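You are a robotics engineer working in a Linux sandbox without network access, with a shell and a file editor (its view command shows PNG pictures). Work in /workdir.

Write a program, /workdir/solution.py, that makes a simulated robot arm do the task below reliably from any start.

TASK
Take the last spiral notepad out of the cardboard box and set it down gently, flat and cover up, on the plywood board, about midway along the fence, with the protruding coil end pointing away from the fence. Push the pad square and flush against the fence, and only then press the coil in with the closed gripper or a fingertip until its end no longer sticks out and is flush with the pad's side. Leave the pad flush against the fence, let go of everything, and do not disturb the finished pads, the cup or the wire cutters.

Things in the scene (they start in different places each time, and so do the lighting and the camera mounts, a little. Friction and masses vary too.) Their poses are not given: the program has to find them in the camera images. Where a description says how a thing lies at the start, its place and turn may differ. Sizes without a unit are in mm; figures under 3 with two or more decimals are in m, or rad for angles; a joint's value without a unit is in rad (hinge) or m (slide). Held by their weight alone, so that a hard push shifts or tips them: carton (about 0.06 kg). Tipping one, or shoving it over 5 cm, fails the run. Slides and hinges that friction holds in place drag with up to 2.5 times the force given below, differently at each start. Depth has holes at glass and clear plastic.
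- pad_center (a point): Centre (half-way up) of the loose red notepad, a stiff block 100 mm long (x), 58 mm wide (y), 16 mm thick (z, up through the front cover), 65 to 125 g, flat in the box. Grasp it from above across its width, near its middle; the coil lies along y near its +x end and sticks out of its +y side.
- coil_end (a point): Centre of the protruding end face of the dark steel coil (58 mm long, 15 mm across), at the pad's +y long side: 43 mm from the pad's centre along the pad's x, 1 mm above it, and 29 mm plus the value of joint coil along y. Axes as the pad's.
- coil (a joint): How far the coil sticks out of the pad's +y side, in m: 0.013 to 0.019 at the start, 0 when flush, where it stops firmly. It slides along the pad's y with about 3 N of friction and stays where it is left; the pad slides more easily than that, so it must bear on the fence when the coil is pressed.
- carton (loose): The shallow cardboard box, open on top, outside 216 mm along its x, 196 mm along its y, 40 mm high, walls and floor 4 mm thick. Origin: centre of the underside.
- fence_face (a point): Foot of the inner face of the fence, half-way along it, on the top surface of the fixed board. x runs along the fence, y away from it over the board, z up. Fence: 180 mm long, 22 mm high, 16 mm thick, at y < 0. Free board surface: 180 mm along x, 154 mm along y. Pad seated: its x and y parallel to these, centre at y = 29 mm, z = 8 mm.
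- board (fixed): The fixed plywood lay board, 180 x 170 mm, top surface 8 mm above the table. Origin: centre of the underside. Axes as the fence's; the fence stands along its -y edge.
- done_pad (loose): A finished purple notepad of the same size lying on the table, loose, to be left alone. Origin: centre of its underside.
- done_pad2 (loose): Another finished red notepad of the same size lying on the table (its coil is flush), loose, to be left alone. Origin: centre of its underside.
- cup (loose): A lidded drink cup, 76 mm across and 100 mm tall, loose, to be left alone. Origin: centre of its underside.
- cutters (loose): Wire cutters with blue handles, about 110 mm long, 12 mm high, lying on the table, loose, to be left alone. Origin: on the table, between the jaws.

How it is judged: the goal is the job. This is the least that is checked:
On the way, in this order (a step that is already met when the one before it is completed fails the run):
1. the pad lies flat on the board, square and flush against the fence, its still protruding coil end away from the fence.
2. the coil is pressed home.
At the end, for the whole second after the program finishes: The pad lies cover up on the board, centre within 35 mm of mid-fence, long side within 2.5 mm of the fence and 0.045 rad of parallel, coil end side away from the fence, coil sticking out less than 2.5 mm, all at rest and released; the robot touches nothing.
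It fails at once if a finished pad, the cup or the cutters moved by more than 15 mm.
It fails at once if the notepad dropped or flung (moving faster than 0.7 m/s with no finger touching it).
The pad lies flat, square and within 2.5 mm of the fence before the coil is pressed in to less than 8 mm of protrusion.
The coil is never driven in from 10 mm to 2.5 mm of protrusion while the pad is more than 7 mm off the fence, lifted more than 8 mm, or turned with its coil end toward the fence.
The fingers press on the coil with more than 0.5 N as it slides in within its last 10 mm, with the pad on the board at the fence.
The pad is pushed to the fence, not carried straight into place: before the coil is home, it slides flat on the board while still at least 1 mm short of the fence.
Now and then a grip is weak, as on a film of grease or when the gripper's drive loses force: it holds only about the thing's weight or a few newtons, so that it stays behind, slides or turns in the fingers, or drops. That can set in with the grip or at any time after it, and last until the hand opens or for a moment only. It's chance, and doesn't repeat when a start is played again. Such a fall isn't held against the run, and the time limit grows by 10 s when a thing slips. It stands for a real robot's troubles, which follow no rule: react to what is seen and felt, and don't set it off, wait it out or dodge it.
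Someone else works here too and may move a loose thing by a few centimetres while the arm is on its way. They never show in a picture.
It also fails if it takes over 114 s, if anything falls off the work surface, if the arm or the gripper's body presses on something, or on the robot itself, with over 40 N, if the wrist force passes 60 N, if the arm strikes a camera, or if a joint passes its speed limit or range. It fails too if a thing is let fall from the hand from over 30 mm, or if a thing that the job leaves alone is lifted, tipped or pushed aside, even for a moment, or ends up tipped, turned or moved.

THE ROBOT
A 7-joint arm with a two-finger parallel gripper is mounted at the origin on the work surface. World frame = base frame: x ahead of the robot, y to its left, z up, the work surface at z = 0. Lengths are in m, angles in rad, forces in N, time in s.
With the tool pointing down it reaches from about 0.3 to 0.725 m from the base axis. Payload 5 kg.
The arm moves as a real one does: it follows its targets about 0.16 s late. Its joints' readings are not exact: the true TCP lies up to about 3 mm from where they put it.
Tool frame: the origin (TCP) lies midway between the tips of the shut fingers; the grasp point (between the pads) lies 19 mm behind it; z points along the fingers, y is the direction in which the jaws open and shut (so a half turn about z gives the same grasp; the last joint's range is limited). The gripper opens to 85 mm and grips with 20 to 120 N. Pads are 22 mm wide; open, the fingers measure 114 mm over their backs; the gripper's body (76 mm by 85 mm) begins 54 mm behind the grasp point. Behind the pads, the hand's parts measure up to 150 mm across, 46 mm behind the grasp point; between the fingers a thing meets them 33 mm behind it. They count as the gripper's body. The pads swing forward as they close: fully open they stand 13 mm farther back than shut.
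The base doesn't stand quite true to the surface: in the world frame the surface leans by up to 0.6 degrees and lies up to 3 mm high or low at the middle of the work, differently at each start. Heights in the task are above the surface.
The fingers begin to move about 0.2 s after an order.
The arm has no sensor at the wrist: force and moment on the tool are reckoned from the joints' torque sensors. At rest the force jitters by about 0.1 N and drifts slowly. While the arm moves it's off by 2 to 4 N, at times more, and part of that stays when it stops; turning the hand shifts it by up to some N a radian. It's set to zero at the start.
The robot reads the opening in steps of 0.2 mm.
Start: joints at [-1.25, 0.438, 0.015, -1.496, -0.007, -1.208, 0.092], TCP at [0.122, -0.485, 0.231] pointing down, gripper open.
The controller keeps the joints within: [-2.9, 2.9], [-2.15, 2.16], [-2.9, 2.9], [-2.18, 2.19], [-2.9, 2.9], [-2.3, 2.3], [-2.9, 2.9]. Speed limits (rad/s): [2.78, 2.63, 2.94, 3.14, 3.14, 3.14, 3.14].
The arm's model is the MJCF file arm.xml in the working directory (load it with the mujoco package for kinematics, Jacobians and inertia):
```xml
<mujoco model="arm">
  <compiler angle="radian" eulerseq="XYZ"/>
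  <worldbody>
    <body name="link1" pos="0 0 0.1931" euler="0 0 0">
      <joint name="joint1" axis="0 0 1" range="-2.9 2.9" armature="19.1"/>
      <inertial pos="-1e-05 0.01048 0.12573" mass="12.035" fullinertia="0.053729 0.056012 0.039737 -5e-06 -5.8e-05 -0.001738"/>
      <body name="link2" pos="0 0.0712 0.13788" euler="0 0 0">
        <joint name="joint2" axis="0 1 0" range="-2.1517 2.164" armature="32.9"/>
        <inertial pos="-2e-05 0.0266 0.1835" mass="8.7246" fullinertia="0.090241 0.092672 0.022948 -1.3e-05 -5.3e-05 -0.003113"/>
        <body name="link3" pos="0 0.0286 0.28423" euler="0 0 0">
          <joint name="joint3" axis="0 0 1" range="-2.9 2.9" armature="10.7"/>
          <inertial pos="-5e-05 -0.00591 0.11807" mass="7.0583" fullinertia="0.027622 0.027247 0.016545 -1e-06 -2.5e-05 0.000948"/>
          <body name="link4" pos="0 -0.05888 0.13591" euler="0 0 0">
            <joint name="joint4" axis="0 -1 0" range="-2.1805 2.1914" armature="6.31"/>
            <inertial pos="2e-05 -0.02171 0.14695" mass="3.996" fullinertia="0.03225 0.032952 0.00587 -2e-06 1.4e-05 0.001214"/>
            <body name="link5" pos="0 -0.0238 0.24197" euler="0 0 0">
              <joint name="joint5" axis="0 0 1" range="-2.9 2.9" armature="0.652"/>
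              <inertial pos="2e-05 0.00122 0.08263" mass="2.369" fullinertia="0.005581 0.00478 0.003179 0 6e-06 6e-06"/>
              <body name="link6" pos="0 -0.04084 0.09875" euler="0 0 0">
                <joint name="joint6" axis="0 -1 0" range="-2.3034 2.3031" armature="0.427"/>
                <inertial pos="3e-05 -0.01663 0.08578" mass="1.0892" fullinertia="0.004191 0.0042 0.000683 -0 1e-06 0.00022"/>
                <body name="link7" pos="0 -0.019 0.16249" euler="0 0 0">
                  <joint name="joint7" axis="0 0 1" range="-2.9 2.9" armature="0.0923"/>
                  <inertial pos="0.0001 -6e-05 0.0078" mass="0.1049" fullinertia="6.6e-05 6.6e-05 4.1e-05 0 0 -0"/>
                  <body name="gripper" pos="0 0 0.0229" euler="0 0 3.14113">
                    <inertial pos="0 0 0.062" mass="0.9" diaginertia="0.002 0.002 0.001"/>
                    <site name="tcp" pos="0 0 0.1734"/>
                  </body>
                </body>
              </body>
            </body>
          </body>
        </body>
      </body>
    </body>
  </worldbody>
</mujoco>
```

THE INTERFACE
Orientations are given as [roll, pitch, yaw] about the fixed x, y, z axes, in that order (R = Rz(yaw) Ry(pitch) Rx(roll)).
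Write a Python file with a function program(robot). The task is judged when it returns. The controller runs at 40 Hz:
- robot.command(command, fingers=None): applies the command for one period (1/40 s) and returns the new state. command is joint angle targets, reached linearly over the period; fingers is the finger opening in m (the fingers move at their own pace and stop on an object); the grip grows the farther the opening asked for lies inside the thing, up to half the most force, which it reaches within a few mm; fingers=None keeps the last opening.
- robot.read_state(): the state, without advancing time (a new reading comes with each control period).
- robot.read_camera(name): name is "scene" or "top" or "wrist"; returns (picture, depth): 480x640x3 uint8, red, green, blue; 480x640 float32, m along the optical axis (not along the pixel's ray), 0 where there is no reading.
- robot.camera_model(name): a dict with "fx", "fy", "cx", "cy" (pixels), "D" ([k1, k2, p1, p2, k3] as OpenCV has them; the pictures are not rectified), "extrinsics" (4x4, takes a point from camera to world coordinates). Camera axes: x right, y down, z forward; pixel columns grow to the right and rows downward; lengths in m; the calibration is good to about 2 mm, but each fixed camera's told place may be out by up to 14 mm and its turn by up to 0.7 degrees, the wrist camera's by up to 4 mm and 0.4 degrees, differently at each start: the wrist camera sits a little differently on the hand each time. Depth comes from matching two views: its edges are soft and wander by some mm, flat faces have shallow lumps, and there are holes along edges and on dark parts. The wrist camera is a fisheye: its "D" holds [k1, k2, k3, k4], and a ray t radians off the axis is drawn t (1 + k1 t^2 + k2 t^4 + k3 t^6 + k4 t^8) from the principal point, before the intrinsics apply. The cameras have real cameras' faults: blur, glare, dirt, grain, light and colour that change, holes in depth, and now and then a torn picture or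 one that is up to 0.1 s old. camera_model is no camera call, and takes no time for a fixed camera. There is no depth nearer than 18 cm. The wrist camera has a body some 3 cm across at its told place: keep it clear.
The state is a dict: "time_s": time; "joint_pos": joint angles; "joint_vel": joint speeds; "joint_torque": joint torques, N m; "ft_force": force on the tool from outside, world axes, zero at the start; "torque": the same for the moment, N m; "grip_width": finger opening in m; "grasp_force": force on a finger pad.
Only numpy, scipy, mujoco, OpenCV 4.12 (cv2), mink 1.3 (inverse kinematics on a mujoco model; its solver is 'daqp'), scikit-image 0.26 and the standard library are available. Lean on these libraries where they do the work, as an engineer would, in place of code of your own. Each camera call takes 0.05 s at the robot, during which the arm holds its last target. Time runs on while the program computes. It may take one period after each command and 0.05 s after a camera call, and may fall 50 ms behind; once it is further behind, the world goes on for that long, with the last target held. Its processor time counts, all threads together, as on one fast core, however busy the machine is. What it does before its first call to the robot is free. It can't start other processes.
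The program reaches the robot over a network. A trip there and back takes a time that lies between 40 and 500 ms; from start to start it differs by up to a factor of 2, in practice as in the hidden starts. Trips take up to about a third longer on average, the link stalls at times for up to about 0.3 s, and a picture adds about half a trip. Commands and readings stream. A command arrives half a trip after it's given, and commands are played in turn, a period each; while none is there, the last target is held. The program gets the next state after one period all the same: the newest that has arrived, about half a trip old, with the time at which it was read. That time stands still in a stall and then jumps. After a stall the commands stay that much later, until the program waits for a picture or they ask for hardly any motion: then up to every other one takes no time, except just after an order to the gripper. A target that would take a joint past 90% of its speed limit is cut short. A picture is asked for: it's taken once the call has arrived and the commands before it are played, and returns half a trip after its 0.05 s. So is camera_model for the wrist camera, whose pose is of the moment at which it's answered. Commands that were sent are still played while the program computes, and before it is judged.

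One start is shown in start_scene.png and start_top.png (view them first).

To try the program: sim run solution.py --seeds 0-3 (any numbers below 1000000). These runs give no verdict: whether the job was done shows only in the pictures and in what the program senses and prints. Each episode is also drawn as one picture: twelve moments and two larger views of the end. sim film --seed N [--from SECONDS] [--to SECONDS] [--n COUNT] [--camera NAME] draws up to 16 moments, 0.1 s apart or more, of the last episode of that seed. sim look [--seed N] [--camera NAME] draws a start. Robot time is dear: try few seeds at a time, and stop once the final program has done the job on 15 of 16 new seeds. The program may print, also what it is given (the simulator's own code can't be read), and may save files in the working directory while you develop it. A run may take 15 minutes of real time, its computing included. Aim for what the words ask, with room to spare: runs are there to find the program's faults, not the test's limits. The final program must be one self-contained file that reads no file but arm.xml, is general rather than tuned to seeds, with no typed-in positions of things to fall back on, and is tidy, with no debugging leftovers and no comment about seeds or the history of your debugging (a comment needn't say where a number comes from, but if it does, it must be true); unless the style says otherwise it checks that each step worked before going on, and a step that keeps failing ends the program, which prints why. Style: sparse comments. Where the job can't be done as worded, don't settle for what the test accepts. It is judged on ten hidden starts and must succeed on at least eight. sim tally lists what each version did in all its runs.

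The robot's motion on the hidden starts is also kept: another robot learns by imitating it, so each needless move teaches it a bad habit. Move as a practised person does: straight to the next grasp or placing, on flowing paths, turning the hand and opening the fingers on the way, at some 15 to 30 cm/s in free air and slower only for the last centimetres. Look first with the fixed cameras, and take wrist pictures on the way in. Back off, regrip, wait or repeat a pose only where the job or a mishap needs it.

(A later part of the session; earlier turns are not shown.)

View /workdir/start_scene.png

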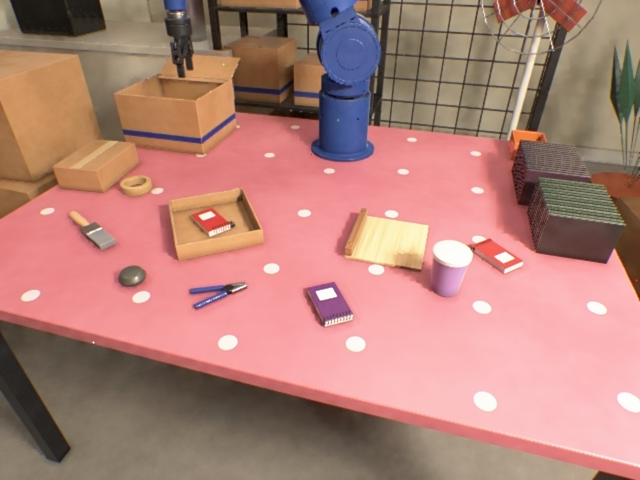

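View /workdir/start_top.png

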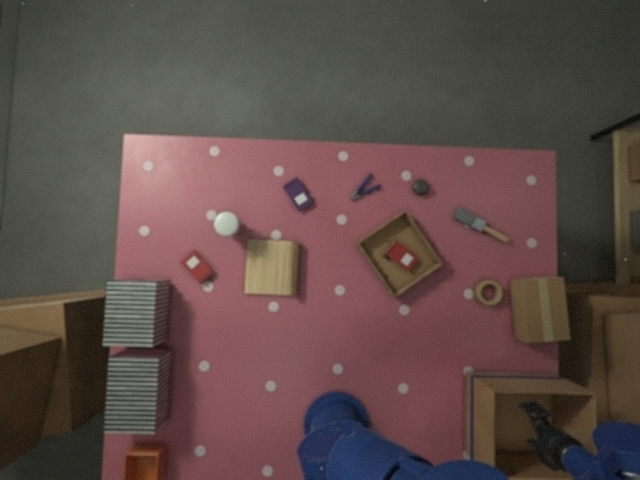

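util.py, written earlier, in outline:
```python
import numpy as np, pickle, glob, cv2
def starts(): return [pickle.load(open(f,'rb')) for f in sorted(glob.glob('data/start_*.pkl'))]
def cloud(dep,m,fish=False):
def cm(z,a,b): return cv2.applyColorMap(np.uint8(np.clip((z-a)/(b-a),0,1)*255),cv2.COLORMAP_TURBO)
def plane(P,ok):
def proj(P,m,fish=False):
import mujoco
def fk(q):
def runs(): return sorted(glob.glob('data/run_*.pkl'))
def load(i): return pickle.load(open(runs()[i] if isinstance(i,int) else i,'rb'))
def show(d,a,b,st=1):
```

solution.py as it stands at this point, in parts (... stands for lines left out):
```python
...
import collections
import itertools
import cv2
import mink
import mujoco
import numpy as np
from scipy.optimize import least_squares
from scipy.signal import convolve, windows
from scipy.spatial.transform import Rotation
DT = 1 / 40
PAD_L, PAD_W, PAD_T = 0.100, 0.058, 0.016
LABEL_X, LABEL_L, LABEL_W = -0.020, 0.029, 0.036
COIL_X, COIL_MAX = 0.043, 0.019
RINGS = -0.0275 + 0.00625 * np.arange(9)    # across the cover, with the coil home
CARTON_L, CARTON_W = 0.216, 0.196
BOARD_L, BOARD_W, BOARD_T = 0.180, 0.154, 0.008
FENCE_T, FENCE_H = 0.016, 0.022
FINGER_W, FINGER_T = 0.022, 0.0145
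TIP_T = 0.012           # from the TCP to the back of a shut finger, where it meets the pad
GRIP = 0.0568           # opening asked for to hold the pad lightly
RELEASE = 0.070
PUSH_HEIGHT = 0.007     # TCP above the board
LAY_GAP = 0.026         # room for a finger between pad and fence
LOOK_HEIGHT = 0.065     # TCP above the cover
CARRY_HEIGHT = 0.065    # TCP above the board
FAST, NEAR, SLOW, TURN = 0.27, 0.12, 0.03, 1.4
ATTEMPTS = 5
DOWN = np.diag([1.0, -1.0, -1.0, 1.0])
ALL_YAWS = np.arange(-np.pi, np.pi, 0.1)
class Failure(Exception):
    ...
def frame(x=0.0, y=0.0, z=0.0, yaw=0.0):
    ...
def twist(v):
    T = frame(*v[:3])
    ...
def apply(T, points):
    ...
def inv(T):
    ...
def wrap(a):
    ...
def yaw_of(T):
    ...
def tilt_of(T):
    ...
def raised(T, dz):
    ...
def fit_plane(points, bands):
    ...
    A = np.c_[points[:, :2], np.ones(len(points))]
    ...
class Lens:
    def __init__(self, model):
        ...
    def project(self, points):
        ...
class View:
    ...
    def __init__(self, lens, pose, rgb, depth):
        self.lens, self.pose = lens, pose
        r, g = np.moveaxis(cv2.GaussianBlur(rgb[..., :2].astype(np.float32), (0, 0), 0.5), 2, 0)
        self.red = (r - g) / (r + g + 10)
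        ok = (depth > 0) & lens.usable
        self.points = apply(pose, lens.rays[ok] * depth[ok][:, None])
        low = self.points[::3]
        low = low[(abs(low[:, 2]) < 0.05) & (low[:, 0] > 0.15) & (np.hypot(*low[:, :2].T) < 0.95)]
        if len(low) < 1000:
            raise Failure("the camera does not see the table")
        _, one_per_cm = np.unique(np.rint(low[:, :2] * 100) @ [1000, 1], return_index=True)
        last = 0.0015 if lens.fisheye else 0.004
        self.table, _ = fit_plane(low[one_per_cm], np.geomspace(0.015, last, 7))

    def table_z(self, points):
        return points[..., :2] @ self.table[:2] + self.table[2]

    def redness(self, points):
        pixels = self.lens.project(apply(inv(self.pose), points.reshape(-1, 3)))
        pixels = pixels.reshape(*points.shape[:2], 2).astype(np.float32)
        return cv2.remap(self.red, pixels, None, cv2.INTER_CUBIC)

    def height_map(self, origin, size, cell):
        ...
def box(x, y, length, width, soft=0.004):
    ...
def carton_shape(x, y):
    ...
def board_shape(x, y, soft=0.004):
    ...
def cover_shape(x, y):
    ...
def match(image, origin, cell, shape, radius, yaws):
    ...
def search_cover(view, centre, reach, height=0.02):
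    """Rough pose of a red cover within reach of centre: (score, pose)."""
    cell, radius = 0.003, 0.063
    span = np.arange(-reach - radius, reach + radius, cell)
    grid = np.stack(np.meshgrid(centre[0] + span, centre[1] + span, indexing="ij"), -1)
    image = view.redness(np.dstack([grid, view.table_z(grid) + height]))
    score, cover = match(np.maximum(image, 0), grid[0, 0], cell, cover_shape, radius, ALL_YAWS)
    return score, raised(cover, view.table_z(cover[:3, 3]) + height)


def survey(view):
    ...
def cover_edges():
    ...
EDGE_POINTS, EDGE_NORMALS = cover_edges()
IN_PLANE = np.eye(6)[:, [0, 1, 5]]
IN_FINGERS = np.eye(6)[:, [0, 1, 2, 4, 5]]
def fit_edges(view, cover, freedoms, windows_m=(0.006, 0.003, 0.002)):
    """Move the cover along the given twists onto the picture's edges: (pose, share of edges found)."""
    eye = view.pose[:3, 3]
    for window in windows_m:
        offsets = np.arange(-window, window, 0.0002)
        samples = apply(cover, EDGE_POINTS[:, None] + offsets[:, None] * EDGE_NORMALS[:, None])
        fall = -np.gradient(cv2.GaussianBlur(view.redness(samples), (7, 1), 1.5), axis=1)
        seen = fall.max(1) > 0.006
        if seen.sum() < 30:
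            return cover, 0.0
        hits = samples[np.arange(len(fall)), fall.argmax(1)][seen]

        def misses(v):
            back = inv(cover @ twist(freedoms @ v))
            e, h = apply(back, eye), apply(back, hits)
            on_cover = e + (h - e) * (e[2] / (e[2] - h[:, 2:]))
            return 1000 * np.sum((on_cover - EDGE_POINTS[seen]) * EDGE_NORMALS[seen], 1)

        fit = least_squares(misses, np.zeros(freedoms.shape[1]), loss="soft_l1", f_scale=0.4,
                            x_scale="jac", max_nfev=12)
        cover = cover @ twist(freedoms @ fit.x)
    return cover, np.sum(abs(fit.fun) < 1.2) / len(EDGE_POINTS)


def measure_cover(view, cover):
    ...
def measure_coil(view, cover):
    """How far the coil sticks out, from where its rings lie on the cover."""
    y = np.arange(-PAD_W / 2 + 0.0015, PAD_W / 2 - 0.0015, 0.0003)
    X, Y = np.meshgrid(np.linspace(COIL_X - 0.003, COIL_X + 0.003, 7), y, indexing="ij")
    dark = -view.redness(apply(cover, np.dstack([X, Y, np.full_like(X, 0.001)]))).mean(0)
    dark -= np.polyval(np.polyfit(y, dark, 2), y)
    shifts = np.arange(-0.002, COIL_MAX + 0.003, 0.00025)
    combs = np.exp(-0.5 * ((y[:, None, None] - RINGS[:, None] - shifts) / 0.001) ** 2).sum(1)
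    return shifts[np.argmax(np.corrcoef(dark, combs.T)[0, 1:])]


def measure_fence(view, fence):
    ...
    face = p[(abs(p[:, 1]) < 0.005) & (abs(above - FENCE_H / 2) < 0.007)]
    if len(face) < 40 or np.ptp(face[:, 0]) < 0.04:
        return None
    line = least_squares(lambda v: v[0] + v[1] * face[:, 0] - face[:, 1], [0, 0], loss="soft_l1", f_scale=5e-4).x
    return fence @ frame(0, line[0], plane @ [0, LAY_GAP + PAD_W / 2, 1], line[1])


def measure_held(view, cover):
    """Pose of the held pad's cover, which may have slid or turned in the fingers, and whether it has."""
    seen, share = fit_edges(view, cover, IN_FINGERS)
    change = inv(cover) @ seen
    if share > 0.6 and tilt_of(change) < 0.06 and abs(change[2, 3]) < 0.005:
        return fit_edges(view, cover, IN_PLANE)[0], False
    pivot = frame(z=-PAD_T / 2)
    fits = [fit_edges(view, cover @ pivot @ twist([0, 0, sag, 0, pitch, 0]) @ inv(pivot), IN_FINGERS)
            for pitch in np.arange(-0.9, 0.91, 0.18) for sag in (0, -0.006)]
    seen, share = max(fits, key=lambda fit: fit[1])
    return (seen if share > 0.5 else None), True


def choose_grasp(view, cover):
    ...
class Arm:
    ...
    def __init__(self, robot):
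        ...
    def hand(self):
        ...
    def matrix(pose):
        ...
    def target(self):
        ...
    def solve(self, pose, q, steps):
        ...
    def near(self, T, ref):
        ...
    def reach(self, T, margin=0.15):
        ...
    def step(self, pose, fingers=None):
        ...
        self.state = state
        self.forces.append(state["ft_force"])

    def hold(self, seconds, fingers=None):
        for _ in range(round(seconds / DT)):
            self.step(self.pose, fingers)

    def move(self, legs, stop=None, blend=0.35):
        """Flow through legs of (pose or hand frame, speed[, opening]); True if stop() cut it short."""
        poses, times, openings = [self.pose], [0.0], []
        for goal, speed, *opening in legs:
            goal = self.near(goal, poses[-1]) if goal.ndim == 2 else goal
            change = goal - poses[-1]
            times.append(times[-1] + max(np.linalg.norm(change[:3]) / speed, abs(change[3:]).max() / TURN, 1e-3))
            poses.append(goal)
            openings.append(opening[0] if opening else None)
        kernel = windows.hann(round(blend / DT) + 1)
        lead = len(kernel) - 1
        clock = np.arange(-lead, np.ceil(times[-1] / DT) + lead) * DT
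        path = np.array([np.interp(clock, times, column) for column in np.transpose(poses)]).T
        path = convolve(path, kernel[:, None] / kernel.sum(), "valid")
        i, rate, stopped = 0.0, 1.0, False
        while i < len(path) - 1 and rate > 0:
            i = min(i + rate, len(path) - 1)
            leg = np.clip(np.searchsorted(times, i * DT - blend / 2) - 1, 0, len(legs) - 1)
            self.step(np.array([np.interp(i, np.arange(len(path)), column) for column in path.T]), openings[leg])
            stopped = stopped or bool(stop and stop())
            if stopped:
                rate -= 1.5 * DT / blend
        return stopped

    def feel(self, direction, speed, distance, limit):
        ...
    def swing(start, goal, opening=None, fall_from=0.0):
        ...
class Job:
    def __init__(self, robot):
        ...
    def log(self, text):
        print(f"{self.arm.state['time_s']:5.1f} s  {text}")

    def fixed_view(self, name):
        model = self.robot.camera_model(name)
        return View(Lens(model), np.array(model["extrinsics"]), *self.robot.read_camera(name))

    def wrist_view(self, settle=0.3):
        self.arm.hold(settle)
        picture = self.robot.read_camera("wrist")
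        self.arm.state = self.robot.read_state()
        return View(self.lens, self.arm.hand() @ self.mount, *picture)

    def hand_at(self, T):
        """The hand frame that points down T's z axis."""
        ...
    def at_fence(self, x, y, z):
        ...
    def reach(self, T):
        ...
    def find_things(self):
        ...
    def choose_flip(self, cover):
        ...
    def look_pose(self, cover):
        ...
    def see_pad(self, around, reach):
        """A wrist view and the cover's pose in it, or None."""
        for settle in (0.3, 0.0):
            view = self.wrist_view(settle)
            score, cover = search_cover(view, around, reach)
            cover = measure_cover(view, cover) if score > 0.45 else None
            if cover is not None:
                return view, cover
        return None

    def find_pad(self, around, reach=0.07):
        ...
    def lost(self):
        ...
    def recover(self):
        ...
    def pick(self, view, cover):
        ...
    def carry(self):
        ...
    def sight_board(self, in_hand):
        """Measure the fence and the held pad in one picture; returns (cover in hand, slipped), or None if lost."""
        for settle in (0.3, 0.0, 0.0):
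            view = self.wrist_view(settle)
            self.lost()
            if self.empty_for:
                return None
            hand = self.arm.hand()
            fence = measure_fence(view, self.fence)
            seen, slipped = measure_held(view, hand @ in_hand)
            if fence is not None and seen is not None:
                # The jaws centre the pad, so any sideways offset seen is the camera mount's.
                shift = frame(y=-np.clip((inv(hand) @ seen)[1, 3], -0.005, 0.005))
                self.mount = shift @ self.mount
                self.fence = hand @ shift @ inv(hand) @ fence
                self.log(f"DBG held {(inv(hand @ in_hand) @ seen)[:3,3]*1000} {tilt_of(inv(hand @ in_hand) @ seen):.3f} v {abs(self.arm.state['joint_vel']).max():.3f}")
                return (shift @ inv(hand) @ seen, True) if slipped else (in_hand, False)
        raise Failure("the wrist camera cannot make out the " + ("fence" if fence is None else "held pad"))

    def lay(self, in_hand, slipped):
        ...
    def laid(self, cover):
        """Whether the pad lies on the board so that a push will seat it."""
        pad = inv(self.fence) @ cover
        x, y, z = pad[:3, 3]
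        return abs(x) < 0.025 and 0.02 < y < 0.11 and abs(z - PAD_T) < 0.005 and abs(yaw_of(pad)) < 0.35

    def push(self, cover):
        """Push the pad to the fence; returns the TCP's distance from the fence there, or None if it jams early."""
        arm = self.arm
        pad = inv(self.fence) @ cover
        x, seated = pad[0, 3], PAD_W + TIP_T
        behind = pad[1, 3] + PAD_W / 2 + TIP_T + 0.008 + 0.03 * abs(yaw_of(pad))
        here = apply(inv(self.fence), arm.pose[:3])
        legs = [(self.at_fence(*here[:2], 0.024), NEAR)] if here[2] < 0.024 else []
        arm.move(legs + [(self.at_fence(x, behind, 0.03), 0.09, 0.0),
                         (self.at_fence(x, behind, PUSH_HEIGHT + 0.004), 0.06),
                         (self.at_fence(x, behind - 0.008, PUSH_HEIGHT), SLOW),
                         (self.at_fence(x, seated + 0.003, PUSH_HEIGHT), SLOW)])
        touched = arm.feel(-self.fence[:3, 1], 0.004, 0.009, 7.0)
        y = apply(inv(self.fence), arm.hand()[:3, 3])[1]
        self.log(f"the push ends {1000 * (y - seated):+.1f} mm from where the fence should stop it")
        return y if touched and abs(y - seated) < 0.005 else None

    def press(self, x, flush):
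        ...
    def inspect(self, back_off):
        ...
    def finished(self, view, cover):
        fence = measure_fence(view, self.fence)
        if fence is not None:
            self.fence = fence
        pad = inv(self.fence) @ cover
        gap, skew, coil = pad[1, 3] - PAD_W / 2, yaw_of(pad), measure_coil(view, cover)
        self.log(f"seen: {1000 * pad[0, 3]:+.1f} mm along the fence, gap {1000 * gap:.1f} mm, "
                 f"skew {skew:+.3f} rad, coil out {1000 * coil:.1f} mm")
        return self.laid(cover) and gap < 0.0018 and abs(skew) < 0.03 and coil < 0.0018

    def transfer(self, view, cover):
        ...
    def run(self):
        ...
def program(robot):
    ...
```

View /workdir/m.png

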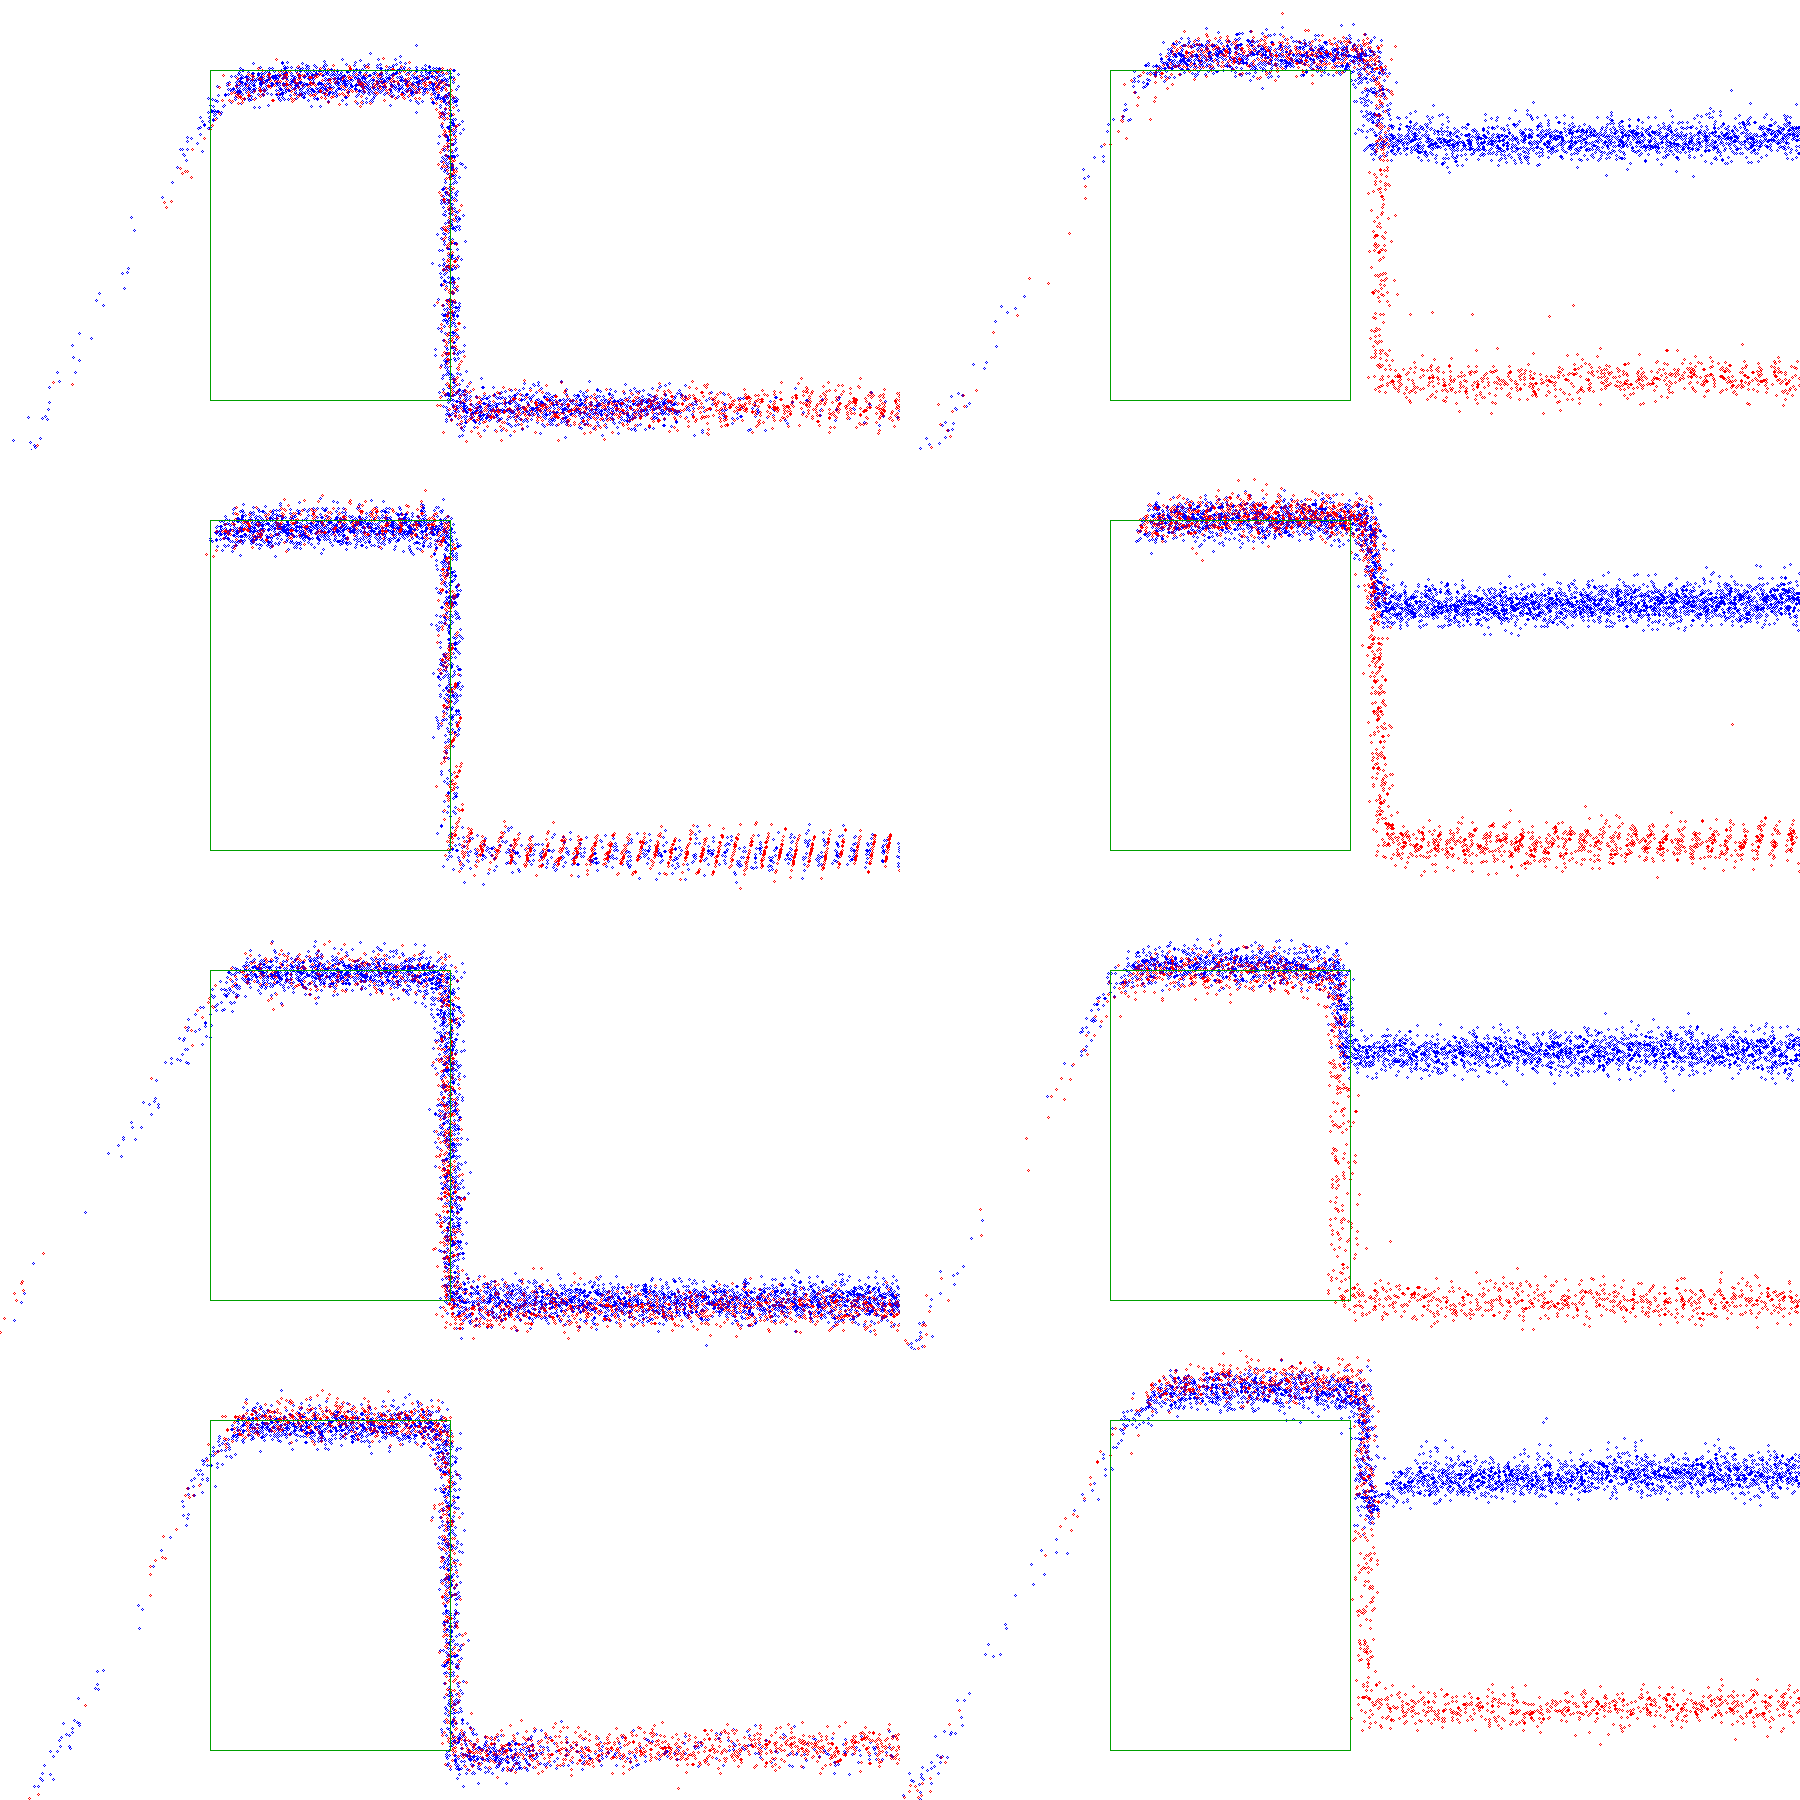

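```bash
cd /workdir; python - <<'E'
s=open('solution.py').read()
s=s.replace('''        self.red = (r - g) / (r + g + 10)
''','''        self.red = (r - g) / (r + g + 10)
        self.red_edges = (r - g) / (cv2.blur(r + g, (25, 25)) + 10)     # shadows do not shift these
''')
s=s.replace('''    def redness(self, points):''','''    def sample(self, image, points):''').replace("cv2.remap(self.red, pixels","cv2.remap(image, pixels")
s=s.replace("view.redness(np.dstack([grid","view.sample(view.red, np.dstack([grid").replace("view.redness(samples)","view.sample(view.red_edges, samples)").replace("view.redness(apply(cover","view.sample(view.red, apply(cover")
s=s.replace('''def measure_held(''','''def measure_gap(view, fence, pad):
    """Gap between the fence and a pad lying near it (pad: the cover's pose in the fence's frame)."""
    x, y, z = (apply(inv(fence), view.points) - pad[:3, 3] * [1, 0, 1]).T
    above_pad = (abs(x) < 0.04) & (abs(z - 0.0032) < 0.001)
    past_pad = (abs(abs(x) - 0.067) < 0.01) & (abs(z + PAD_T / 2) < 0.005)
    face = y[(abs(y) < 0.006) & (above_pad | past_pad)]
    return pad[1, 3] - PAD_W / 2 - (np.median(face) if len(face) > 10 else 0.0)


def measure_held(''')
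s=s.replace('''        fence = measure_fence(view, self.fence)
        if fence is not None:
            self.fence = fence
        pad = inv(self.fence) @ cover
        gap, skew, coil = pad[1, 3] - PAD_W / 2,''','''        pad = inv(self.fence) @ cover
        gap, skew, coil = measure_gap(view, self.fence, pad),''')
s=s.replace('''    def wrist_view(self, settle=0.3):
        self.arm.hold(settle)
''','''    def wrist_view(self):
        self.arm.settle()
''').replace("for settle in (0.3, 0.0):","for _ in range(2):").replace("for settle in (0.3, 0.0, 0.0):","for _ in range(3):").replace("self.wrist_view(settle)","self.wrist_view()")
s=s.replace('''    def move(self''','''    def settle(self):
        """Wait until the readings, which come late, show the arm all but there."""
        for _ in range(60):
            self.step(self.pose)
            if abs(self.state["joint_pos"] - self.q).max() < 0.006 and abs(self.state["joint_vel"]).max() < 0.06:
                break

    def move(self''')
open('solution.py','w').write(s)
E
cat > t8.py <<'E'
from util import *
import solution as S, sys
for k in map(int,sys.argv[1:]):
  d=load(k);W=list(wviews(d));L=S.Lens(W[0][2])
  m=d['models']['top'][0];c0,f0=S.survey(S.View(S.Lens(m),m['extrinsics'],*d['pics'][0][1:3]))
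  Vs=[S.View(L,w[2]['extrinsics'],*w[:2]) for w in W]
  f=S.measure_fence(Vs[1],f0)
  for i,V in enumerate(Vs):
    if i==1: continue
    sc,c=S.search_cover(V,W[i][3][:2,3],.1);c=S.measure_cover(V,c);p=S.inv(f)@c
    c6,sh=S.fit_edges(V,c,S.IN_FINGERS);e=S.inv(c)@c6
    print(k,i,'score %.2f coil %.2f gap %.2f yaw %.3f share %.2f tilt %.3f'%(sc,1e3*S.measure_coil(V,c),1e3*S.measure_gap(V,f,p),S.yaw_of(p),sh,S.tilt_of(e)),(e[:3,3]*1e3).round(1))
E
python t8.py 5 6 7 8
```

```text
5 0 score 0.96 coil 14.50 gap 307.23 yaw -0.920 share 0.99 tilt 0.010 [0.3 0.1 1.1]
5 2 score 0.80 coil 1.25 gap 0.46 yaw 0.002 share 0.85 tilt 0.027 [-1.5 -1.  -3.6]
6 0 score 0.97 coil 17.75 gap 452.66 yaw 3.137 share 0.98 tilt 0.003 [-0.  -0.1  0.1]
6 2 score 0.80 coil 0.50 gap 0.21 yaw 0.002 share 0.67 tilt 0.001 [ 0.2 -0.1 -0.8]
7 0 score 0.99 coil 18.75 gap -362.21 yaw -0.074 share 0.98 tilt 0.014 [0.3 0.1 0.9]
7 2 score 0.85 coil 1.50 gap 0.61 yaw 0.000 share 0.89 tilt 0.005 [0.4 0.3 1.1]
7 3 score 0.85 coil 0.75 gap 1.73 yaw 0.003 share 0.88 tilt 0.000 [0.4 0.2 0.8]
7 4 score 0.86 coil 0.75 gap 1.45 yaw 0.003 share 0.87 tilt 0.010 [0.1 0.1 0.4]
8 0 score 0.97 coil 17.50 gap -384.01 yaw 1.532 share 0.99 tilt 0.012 [0.6 0.1 1.8]
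8 2 score 0.82 coil 1.75 gap 1.76 yaw -0.001 share 0.85 tilt 0.009 [-0.7 -0.4 -1.7]
8 3 score 0.82 coil 1.75 gap 1.73 yaw -0.005 share 0.84 tilt 0.011 [-0.6 -0.4 -1.4]
8 4 score 0.83 coil 0.50 gap 2.19 yaw 0.012 share 0.84 tilt 0.021 [1.1 0.6 2.2]
8 5 score 0.82 coil 1.25 gap 1.76 yaw -0.001 share 0.82 tilt 0.018 [1.  0.8 2.1]
8 6 score 0.82 coil 1.75 gap 1.26 yaw -0.008 share 0.82 tilt 0.023 [-1.  -0.7 -2.4]
```

```bash
cd /workdir; cat > t9.py <<'E'
from util import *
import solution as S, sys
R=[]
for k in map(int,sys.argv[1:]):
  d=load(k);W=list(wviews(d));L=S.Lens(W[0][2])
  m=d['models']['top'][0];c0,f0=S.survey(S.View(S.Lens(m),m['extrinsics'],*d['pics'][0][1:3]))
  Vs=[S.View(L,w[2]['extrinsics'],*w[:2]) for w in W]
  f=S.measure_fence(Vs[1],f0)
  for i,V in enumerate(Vs):
    if i==1: continue
    sc,c=S.search_cover(V,W[i][3][:2,3],.1);c=S.measure_cover(V,c)
    x,y,z=S.apply(S.inv(c),V.points).T*1e3
    md=lambda k:'%.1f(%d)'%(np.median(y[k]) if k.any() else 0,k.sum())
    X,Y=np.mgrid[-.03:-.01:.001,-.04:.04:.0001];g=np.gradient(V.sample(V.red_edges,S.apply(c,np.dstack([X,Y,0*X]))).mean(0));g=cv2.GaussianBlur(g[None],(0,0),2)[0];yy=Y[0]*1e3
    pk=lambda a,b,s:yy[(yy>a)&(yy<b)][np.argmax(s*g[(yy>a)&(yy<b)])]
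    print(k,i,'side',md((abs(x)<30)&(abs(z+8)<5)&(abs(y-29)<5)),'above',md((abs(x)<40)&(abs(z-3.2)<1)&(abs(y+29)<5)),'past',md((abs(abs(x)-67)<10)&(abs(z+8)<5)&(abs(y+29)<5)),'edges %.1f %.1f %.1f %.1f'%(pk(-34,-24,1),pk(-23,-13,-1),pk(13,23,1),pk(24,34,-1)))
    if i==2:
      X,Y=np.mgrid[-0.06:.075:.0002,-.05:.045:.0002]
      o=cv2.remap(W[i][0],proj(S.apply(c,np.dstack([X,Y,0*X])),W[i][2],True),None,cv2.INTER_CUBIC)[...,::-1].astype(float)
      R.append(np.uint8(255*np.clip(o/np.percentile(o,99),0,1)**.8))
cv2.imwrite('m.png',np.hstack(R))
E
python t9.py 5 6 7 8
```

View /workdir/m.png

```text
5 0 side 32.6(1) above 0.0(0) past 0.0(0) edges -29.0 -17.8 18.3 29.0
5 2 side 0.0(0) above -29.8(59) past -29.4(68) edges -28.2 -18.1 17.7 28.4
6 0 side 29.9(24) above 0.0(0) past -29.6(1) edges -29.0 -17.7 17.7 29.0
6 2 side 28.6(24) above -29.5(74) past -29.0(106) edges -28.8 -17.8 16.8 29.5
7 0 side 0.0(0) above 0.0(0) past 0.0(0) edges -29.4 -17.6 17.7 29.3
7 2 side 0.0(0) above -29.7(58) past -29.5(68) edges -29.5 -17.9 17.5 24.7
7 3 side 0.0(0) above -30.9(56) past -30.8(69) edges -29.1 -18.0 17.7 24.6
7 4 side 0.0(0) above -30.6(56) past -30.5(69) edges -29.1 -18.3 17.4 24.2
8 0 side 0.0(0) above 0.0(0) past 0.0(0) edges -29.4 -18.0 17.8 28.8
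8 2 side 0.0(0) above -30.9(59) past -30.5(66) edges -28.5 -17.5 17.1 33.9
8 3 side 0.0(0) above -30.9(69) past -30.2(58) edges -28.8 -18.0 17.1 33.9
8 4 side 0.0(0) above -31.4(51) past -31.8(61) edges -29.0 -18.0 16.9 33.9
8 5 side 0.0(0) above -31.1(59) past -30.5(59) edges -28.7 -17.9 17.2 33.9
8 6 side 0.0(0) above -30.5(57) past -29.5(63) edges -28.5 -17.8 17.5 33.9
```

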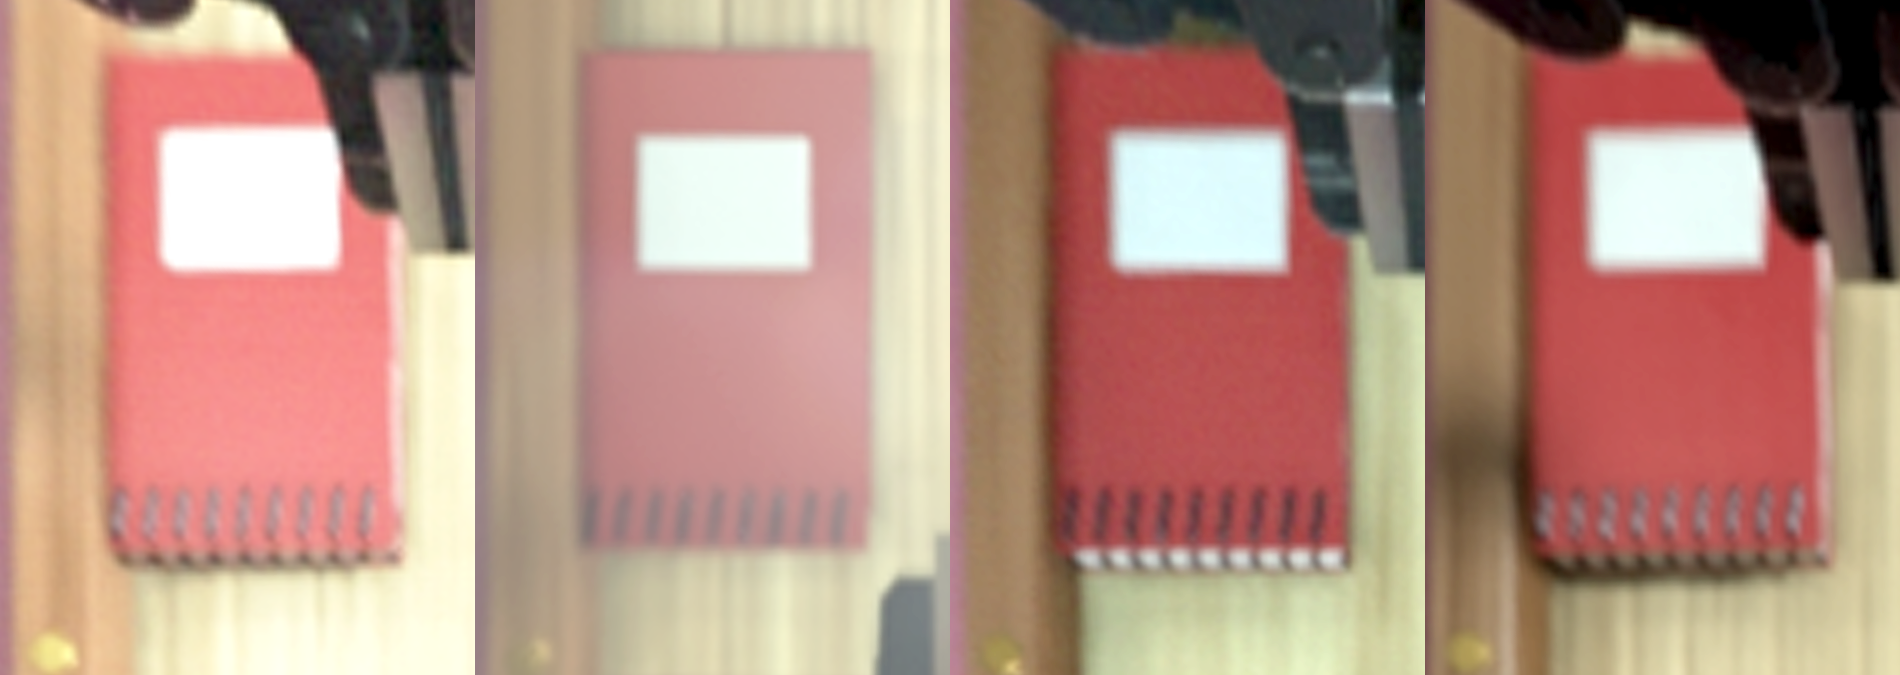

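```bash
cd /workdir; cat >> util.py <<'E'
def showf(d,a,b,st=1):
    import solution as S
    W=list(wviews(d));L=S.Lens(W[0][2])
    m=d['models']['top'][0];c0,f0=S.survey(S.View(S.Lens(m),m['extrinsics'],*d['pics'][0][1:3]))
    f=S.inv(S.measure_fence(S.View(L,W[1][2]['extrinsics'],*W[1][:2]),f0))
    for i,(q,fg,s) in list(enumerate(d['log']))[a:b:st]:
        print(i,'%.2f'%s['time_s'],((f@fk(q))[:3,3]*1e3).round(1),((f@fk(s['joint_pos']))[:3,3]*1e3).round(1),(f[:3,:3]@s['ft_force']).round(1),fg,'%.1f %.1f'%(s['grip_width']*1e3,s['grasp_force']))
E
python -c "
from util import *
d=load(8);c=[p[4] for p in d['pics']];print(c);showf(d,c[2]+30,c[3],3)"
```

```text
[0, 115, 295, 646, 949, 1247, 1547, 1849]
325 9.88 [ 2.  55.  10.2] [ 2.9 61.5 46.8] [-1.4 -1.1 -1.3] None 57.2 27.0
328 9.96 [ 2.  55.   7.3] [ 0.7 59.3 37.7] [-2.7 -0.7 -2.1] None 57.2 26.9
331 10.03 [ 2.  55.   5.6] [ 0.3 57.9 29.9] [-2.1  0.1 -3.4] None 57.2 26.9
334 10.10 [ 2.  55.   4.1] [ 0.8 56.9 24. ] [-0.9 -0.2 -2.9] None 57.2 26.9
337 10.18 [ 2.  55.   2.6] [ 1.3 56.2 18.1] [-1.  -1.4 -2.2] None 57.2 26.9
340 10.25 [ 2.  55.   1.3] [ 1.5 55.8 13. ] [-1.6 -2.2 -3.3] None 57.2 26.9
343 10.33 [ 2.  55.   0.7] [ 1.4 55.4  8.8] [-2.3 -1.2 -2.7] None 57.2 26.9
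346 10.40 [ 2.  55.   0.5] [ 1.5 55.3  6.6] [-2.4 -0.4 -3.7] None 57.2 26.9
349 10.48 [ 2.  55.   0.5] [ 1.7 55.5  4.9] [-3.2 -1.  -2.5] None 57.2 26.9
352 10.55 [ 2.  55.   0.4] [ 2.  55.7  3.8] [-2.3 -0.3 -2.6] None 57.2 26.9
355 10.63 [ 2.  55.   0.2] [ 2.  55.7  2.5] [-2.3 -0.6 -2.6] None 57.2 26.9
358 10.71 [ 2.  55.   0.2] [ 2.1 55.7  1.7] [-4.5 -3.  25.9] 0.07 57.2 30.3
361 10.77 [ 2.  55.   0.2] [ 2.1 55.7  1.6] [-1.8 -2.6 27.5] 0.07 57.2 30.6
364 10.86 [ 2.  55.   0.2] [ 2.1 55.7  1.5] [-6.  -4.7 30.7] None 57.2 30.9
367 10.93 [ 2.  55.   1.1] [ 2.1 55.7  1.5] [-6.  -4.7 30.8] None 57.2 30.9
370 10.99 [ 2. 55.  5.] [ 2.1 55.7  1.5] [-6.1 -4.7 30.7] None 57.2 30.9
373 11.08 [ 2.  55.1 12.2] [ 2.1 55.7  1.5] [-5.9 -4.6 30.7] None 57.2 30.9
376 11.14 [ 1.9 56.4 19.5] [ 2.1 55.8  1.4] [-2.3 -1.5 -2.8] None 59.7 0.0
379 11.23 [ 1.7 60.3 23.8] [ 2.4 56.   0.9] [-2.1 -1.6 -1.7] 0.0 69.9 0.0
382 11.29 [ 1.5 66.3 25.4] [ 2.4 56.   0.8] [-2.1 -1.  -1.8] 0.0 70.0 0.0
385 11.37 [ 1.2 73.  26.2] [ 2.4 56.   0.8] [-2.3 -1.  -2. ] 0.0 70.0 0.0
388 11.44 [ 1.  79.7 27. ] [ 0.2 54.1  2.4] [-2.7 -0.4 -3.6] 0.0 70.0 0.0
391 11.53 [ 0.7 86.4 27.8] [-1.9 52.3  9.4] [-2.7 -1.3 -1.7] 0.0 70.0 0.0
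394 11.59 [ 0.4 93.1 28.6] [-1.1 53.2 15.4] [-2.7 -2.1 -1.5] 0.0 70.0 0.0
397 11.68 [ 0.2 99.  28.9] [ 2.4 60.2 23.3] [-1.7 -1.6 -2.2] 0.0 63.0 0.0
400 11.75 [  0.  102.7  27.3] [ 3.6 67.2 26.4] [-1.  -1.2 -2.2] None 53.3 0.0
403 11.82 [ -0.  103.9  23.8] [ 3.7 74.7 29.1] [-1.9 -1.2 -1.8] None 43.1 0.0
406 11.88 [ -0.  104.   19.3] [ 3.1 81.7 30.8] [-1.5 -0.6 -1.6] None 33.0 0.0
409 11.97 [ -0.  103.9  15.1] [ 1.8 89.5 31.1] [-0.9 -1.3 -0.8] None 20.5 0.0
412 12.04 [ -0.  103.2  11.8] [ 0.9 95.5 30.3] [-2.8 -0.8 -1.2] None 9.2 0.0
415 12.13 [ -0.  101.6  10. ] [  0.3 101.4  28.3] [-1.6  0.2 -2.2] None 0.2 0.0
418 12.20 [-0.  99.7  8.8] [ -0.5 103.2  25.8] [-1.9  0.1 -1.3] None 0.0 0.0
421 12.28 [-0.  97.7  7.9] [ -2.5 102.1  21.6] [-1.6 -0.7 -1.2] None 0.0 0.0
424 12.35 [-0.  95.6  7.3] [ -1.9 102.7  18. ] [-2.1 -0.8 -1.2] None 0.0 0.0
427 12.43 [-0.  93.4  7. ] [ -0.7 103.9  14.1] [-2.2 -1.  -1.4] None 0.0 0.0
430 12.51 [-0.  91.1  7. ] [  0.2 104.8  11.9] [-2.7 -0.1 -2.3] None 0.0 0.0
433 12.57 [-0.  88.9  7. ] [ -0.1 104.4  10.4] [-1.3  1.3 -1.9] None 0.0 0.0
436 12.65 [-0.  86.6  7. ] [ -1. 102.   9.] [-1.8 -1.1 -2.1] None 0.0 0.0
439 12.72 [-0.  84.4  7. ] [-1.4 98.8  7.6] [-2.  -1.7 -1.7] None 0.0 0.0
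442 12.80 [-0.  82.1  7. ] [-1.3 95.9  6.5] [-2.9  0.1  1.1] None -0.0 0.6
445 12.87 [-0.  79.9  7. ] [-1.3 93.3  5.6] [-2.4  0.8  0.2] None -0.0 0.6
448 12.96 [-0.  77.6  7. ] [-1.6 89.7  4.3] [-1.  -0.3 -2. ] None -0.0 0.2
451 12.99 [-0.  75.5  7. ] [-1.8 88.4  4. ] [-2.1  0.  -2.3] None -0.0 0.2
454 13.11 [-0.  73.9  7. ] [-1.7 84.9  4.3] [-2.1 -0.5 -1.9] None -0.0 0.1
457 13.17 [-0.  73.1  7. ] [-1.3 83.6  5.1] [-2.5 -0.1 -1.5] None -0.0 0.1
460 13.26 [-0. 73.  7.] [-0.7 81.5  6.3] [-2.1 -1.2 -2.1] None -0.0 0.1
463 13.32 [-0.  72.8  7. ] [-0.5 80.   6.8] [-2.4  0.4 -2.1] None -0.0 0.1
466 13.41 [-0.  72.5  7. ] [-0.4 77.7  6.9] [-1.4 -0.  -2.3] None -0.0 0.1
469 13.47 [-0.  72.2  7. ] [-0.5 76.1  6.9] [-1.8 -0.2 -1.3] None -0.0 0.1
472 13.55 [-0.  71.9  7. ] [-0.5 74.4  6.8] [-1.6  0.8 -1.4] None -0.0 0.2
475 13.63 [-0.  71.6  7. ] [-0.4 73.6  6.9] [-1.1  0.8 -2.2] None -0.0 0.1
478 13.71 [-0.  71.3  7. ] [-0.3 73.5  6.9] [-1.1  0.6 -2. ] None -0.0 0.1
481 13.78 [-0. 71.  7.] [-0.4 73.3  6.9] [-1.8  0.4 -1.3] None -0.0 0.1
484 13.86 [-0.  70.7  7. ] [-0.1 72.4  6.9] [-1.2  0.3 -1.9] None -0.0 0.1
487 13.92 [-0.  70.4  7. ] [-0.  71.9  7. ] [-1.8  1.2 -1.8] None -0.0 0.5
490 14.00 [-0.  70.1  7. ] [ 0.1 71.8  7. ] [-2.5  3.6 -1.7] None -0.0 1.5
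493 14.07 [-0.  69.8  7. ] [ 0.3 71.7  7.1] [-3.3  5.7 -2. ] None -0.0 2.3
496 14.16 [-0.  69.7  7. ] [ 0.4 71.5  7.2] [-3.9  8.  -1.8] None -0.0 3.3
499 14.22 [-0.  70.3  7.1] [ 0.5 71.5  7.2] [-4.1  9.2 -1.6] None -0.0 3.8
502 14.30 [-0.  72.9  7.5] [ 0.6 71.4  7.3] [-4.3 10.5 -2. ] None -0.0 4.6
505 14.38 [ 0.3 77.6  8.3] [ 0.8 71.3  7.3] [-4.4 12.  -2. ] None -0.0 5.5
508 14.45 [ 1.9 82.9  9.1] [ 0.8 71.3  7.4] [-4.9 13.2 -2.1] None -0.0 6.1
511 14.53 [ 4.8 87.9  9.8] [ 0.9 71.3  7.5] [-5.1 13.9 -2.1] None -0.0 6.2
514 14.58 [ 8.4 92.5 10.4] [ 0.9 71.2  7.5] [-5.3 13.8 -1.9] None -0.0 6.2
517 14.68 [12.7 95.9 10.7] [ 1.  71.3  7.5] [-6.1 12.9 -2.2] None -0.0 6.0
520 14.74 [17.9 97.4 10.8] [ 1.8 72.5  8.1] [-2.9 -0.7 -1.5] None -0.0 0.0
523 14.82 [23.8 97.6 10.6] [ 3.2 76.5 10.5] [-1.4 -2.  -1.1] None 0.0 0.0
526 14.90 [29.8 97.6 10.4] [ 6.6 83.5 13. ] [-3.  -1.3 -2. ] None 0.0 0.0
529 14.97 [35.4 97.5 10.1] [ 9.4 89.3 13.7] [-3.2 -0.4 -1.7] None 0.0 0.0
532 15.04 [39.3 96.7  9.7] [12.2 93.9 12.9] [-2.5 -1.8 -2. ] None 0.0 0.0
535 15.13 [40.8 95.2  9. ] [15.7 97.2 11.2] [-1.9 -1.5 -1.2] None 0.0 0.0
538 15.20 [41.  93.2  8.1] [19.  99.  10.4] [-2.2 -0.9 -0.1] None 0.0 0.0
541 15.28 [41.  91.1  7.4] [24.4 99.5 10.1] [-2.6 -0.3 -1.5] None 0.0 0.0
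544 15.35 [41.  88.9  7.1] [30.8 98.9 10.1] [-1.5 -0.9 -1.5] None 0.0 0.0
547 15.42 [41.  86.7  7. ] [35.9 97.8  9.8] [-0.9 -1.5 -1.9] None 0.0 0.0
550 15.50 [41.  84.4  7. ] [39.6 95.7  9. ] [-1.  -0.  -2.3] None 0.0 0.0
553 15.58 [41.  82.2  7. ] [40.9 93.5  8.4] [-2.  -0.5 -2. ] None 0.0 0.0
556 15.65 [41.  79.9  7. ] [41.8 92.4  8.4] [-1.2  0.1 -0.3] None 0.0 0.0
559 15.73 [41.  77.7  7. ] [41.5 90.1  7.9] [ 0.4 -0.  -0.7] None 0.0 0.0
562 15.81 [41.  75.7  7. ] [40.8 87.3  6.5] [0.3 3.8 7. ] None -0.0 3.5
565 15.88 [41.  74.3  7. ] [40.5 84.9  5.3] [0.6 4.2 8.2] None -0.0 4.2
568 15.94 [41.  73.4  7. ] [40.2 82.9  4.5] [ 0.7  5.1 10.1] None -0.0 4.8
571 16.02 [41.  72.6  7. ] [40.2 80.5  4.2] [-0.2  5.9 11.2] None -0.0 5.7
574 16.11 [41.  71.9  7. ] [40.3 78.1  4.3] [-1.   5.9 12.3] None -0.0 5.9
577 16.16 [41.  71.2  7. ] [40.4 76.8  4.5] [-1.3  5.9 13.3] None -0.0 6.1
580 16.26 [41.  70.8  7. ] [40.4 74.5  4.7] [-2.3  6.8 16. ] None -0.0 6.4
583 16.32 [41.  70.6  7. ] [39.9 72.9  4.5] [-1.1  1.  -1.4] None -0.0 1.1
586 16.40 [41.  70.6  7. ] [40.  72.3  4.2] [-4.7 12.7  6.9] None -0.0 7.1
589 16.48 [41.  70.6  7. ] [40.4 72.1  4.5] [-4.5 16.2  0.2] None -0.0 8.6
592 16.54 [41.  70.6  7. ] [40.5 72.1  4.6] [-5.6 19.2  0.1] None -0.0 10.2
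595 16.62 [41.  70.6  7. ] [40.7 72.   4.7] [-6.2 22.6 -0. ] None -0.0 11.8
598 16.71 [41.  70.7  7.1] [40.9 72.   4.8] [-6.6 23.6  0. ] None -0.0 12.4
601 16.77 [41.  71.6  7.8] [40.9 72.   4.8] [-6.8 23.7 -0.1] None -0.0 12.5
604 16.85 [40.9 73.7  9.4] [40.9 72.   4.8] [-6.8 23.7 -0.2] None -0.0 12.5
607 16.93 [40.4 76.3 12.7] [40.9 72.   4.8] [-6.9 24.  -0.1] None -0.0 12.6
610 17.01 [38.3 78.  20.1] [40.9 72.   4.8] [-7.  23.9  0.2] None -0.0 12.6
613 17.08 [34.2 78.6 32. ] [40.9 71.9  4.8] [-6.9 24.1  0. ] None -0.0 12.6
616 17.16 [29.3 78.6 46. ] [40.9 72.   4.8] [-6.8 23.9  0.1] None -0.0 12.6
619 17.23 [24.7 78.6 59.3] [41.1 72.1  5.2] [-5.7 21.2 -0.6] None -0.0 10.9
622 17.31 [21.7 78.6 69.7] [40.6 71.9  6.9] [-4.2 21.  -1. ] None -0.0 10.5
625 17.36 [20.6 78.6 75.7] [39.5 71.9  9.7] [ 0.7 11.2 -0.8] None -0.0 6.0
628 17.43 [20.5 78.6 78.3] [36.5 71.9 17.4] [-1.9 -0.7 -3.2] None -0.0 0.0
631 17.53 [20.5 78.6 79. ] [33.6 74.4 34.2] [-1.6 -0.5 -2.8] None 0.0 0.0
634 17.60 [20.5 78.6 79. ] [30.5 75.5 46.9] [-1.4 -1.5 -0.9] None 0.0 0.0
637 17.68 [20.5 78.6 79. ] [27.1 76.4 61. ] [-2.1  0.4 -0.7] None 0.0 0.0
640 17.73 [20.5 78.6 79. ] [25.6 77.  67.8] [-1.4 -0.6 -0.8] None 0.0 0.0
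643 17.82 [20.5 78.6 79. ] [23.8 77.6 74.9] [-0.9 -0.5 -0.8] None 0.0 0.0
```

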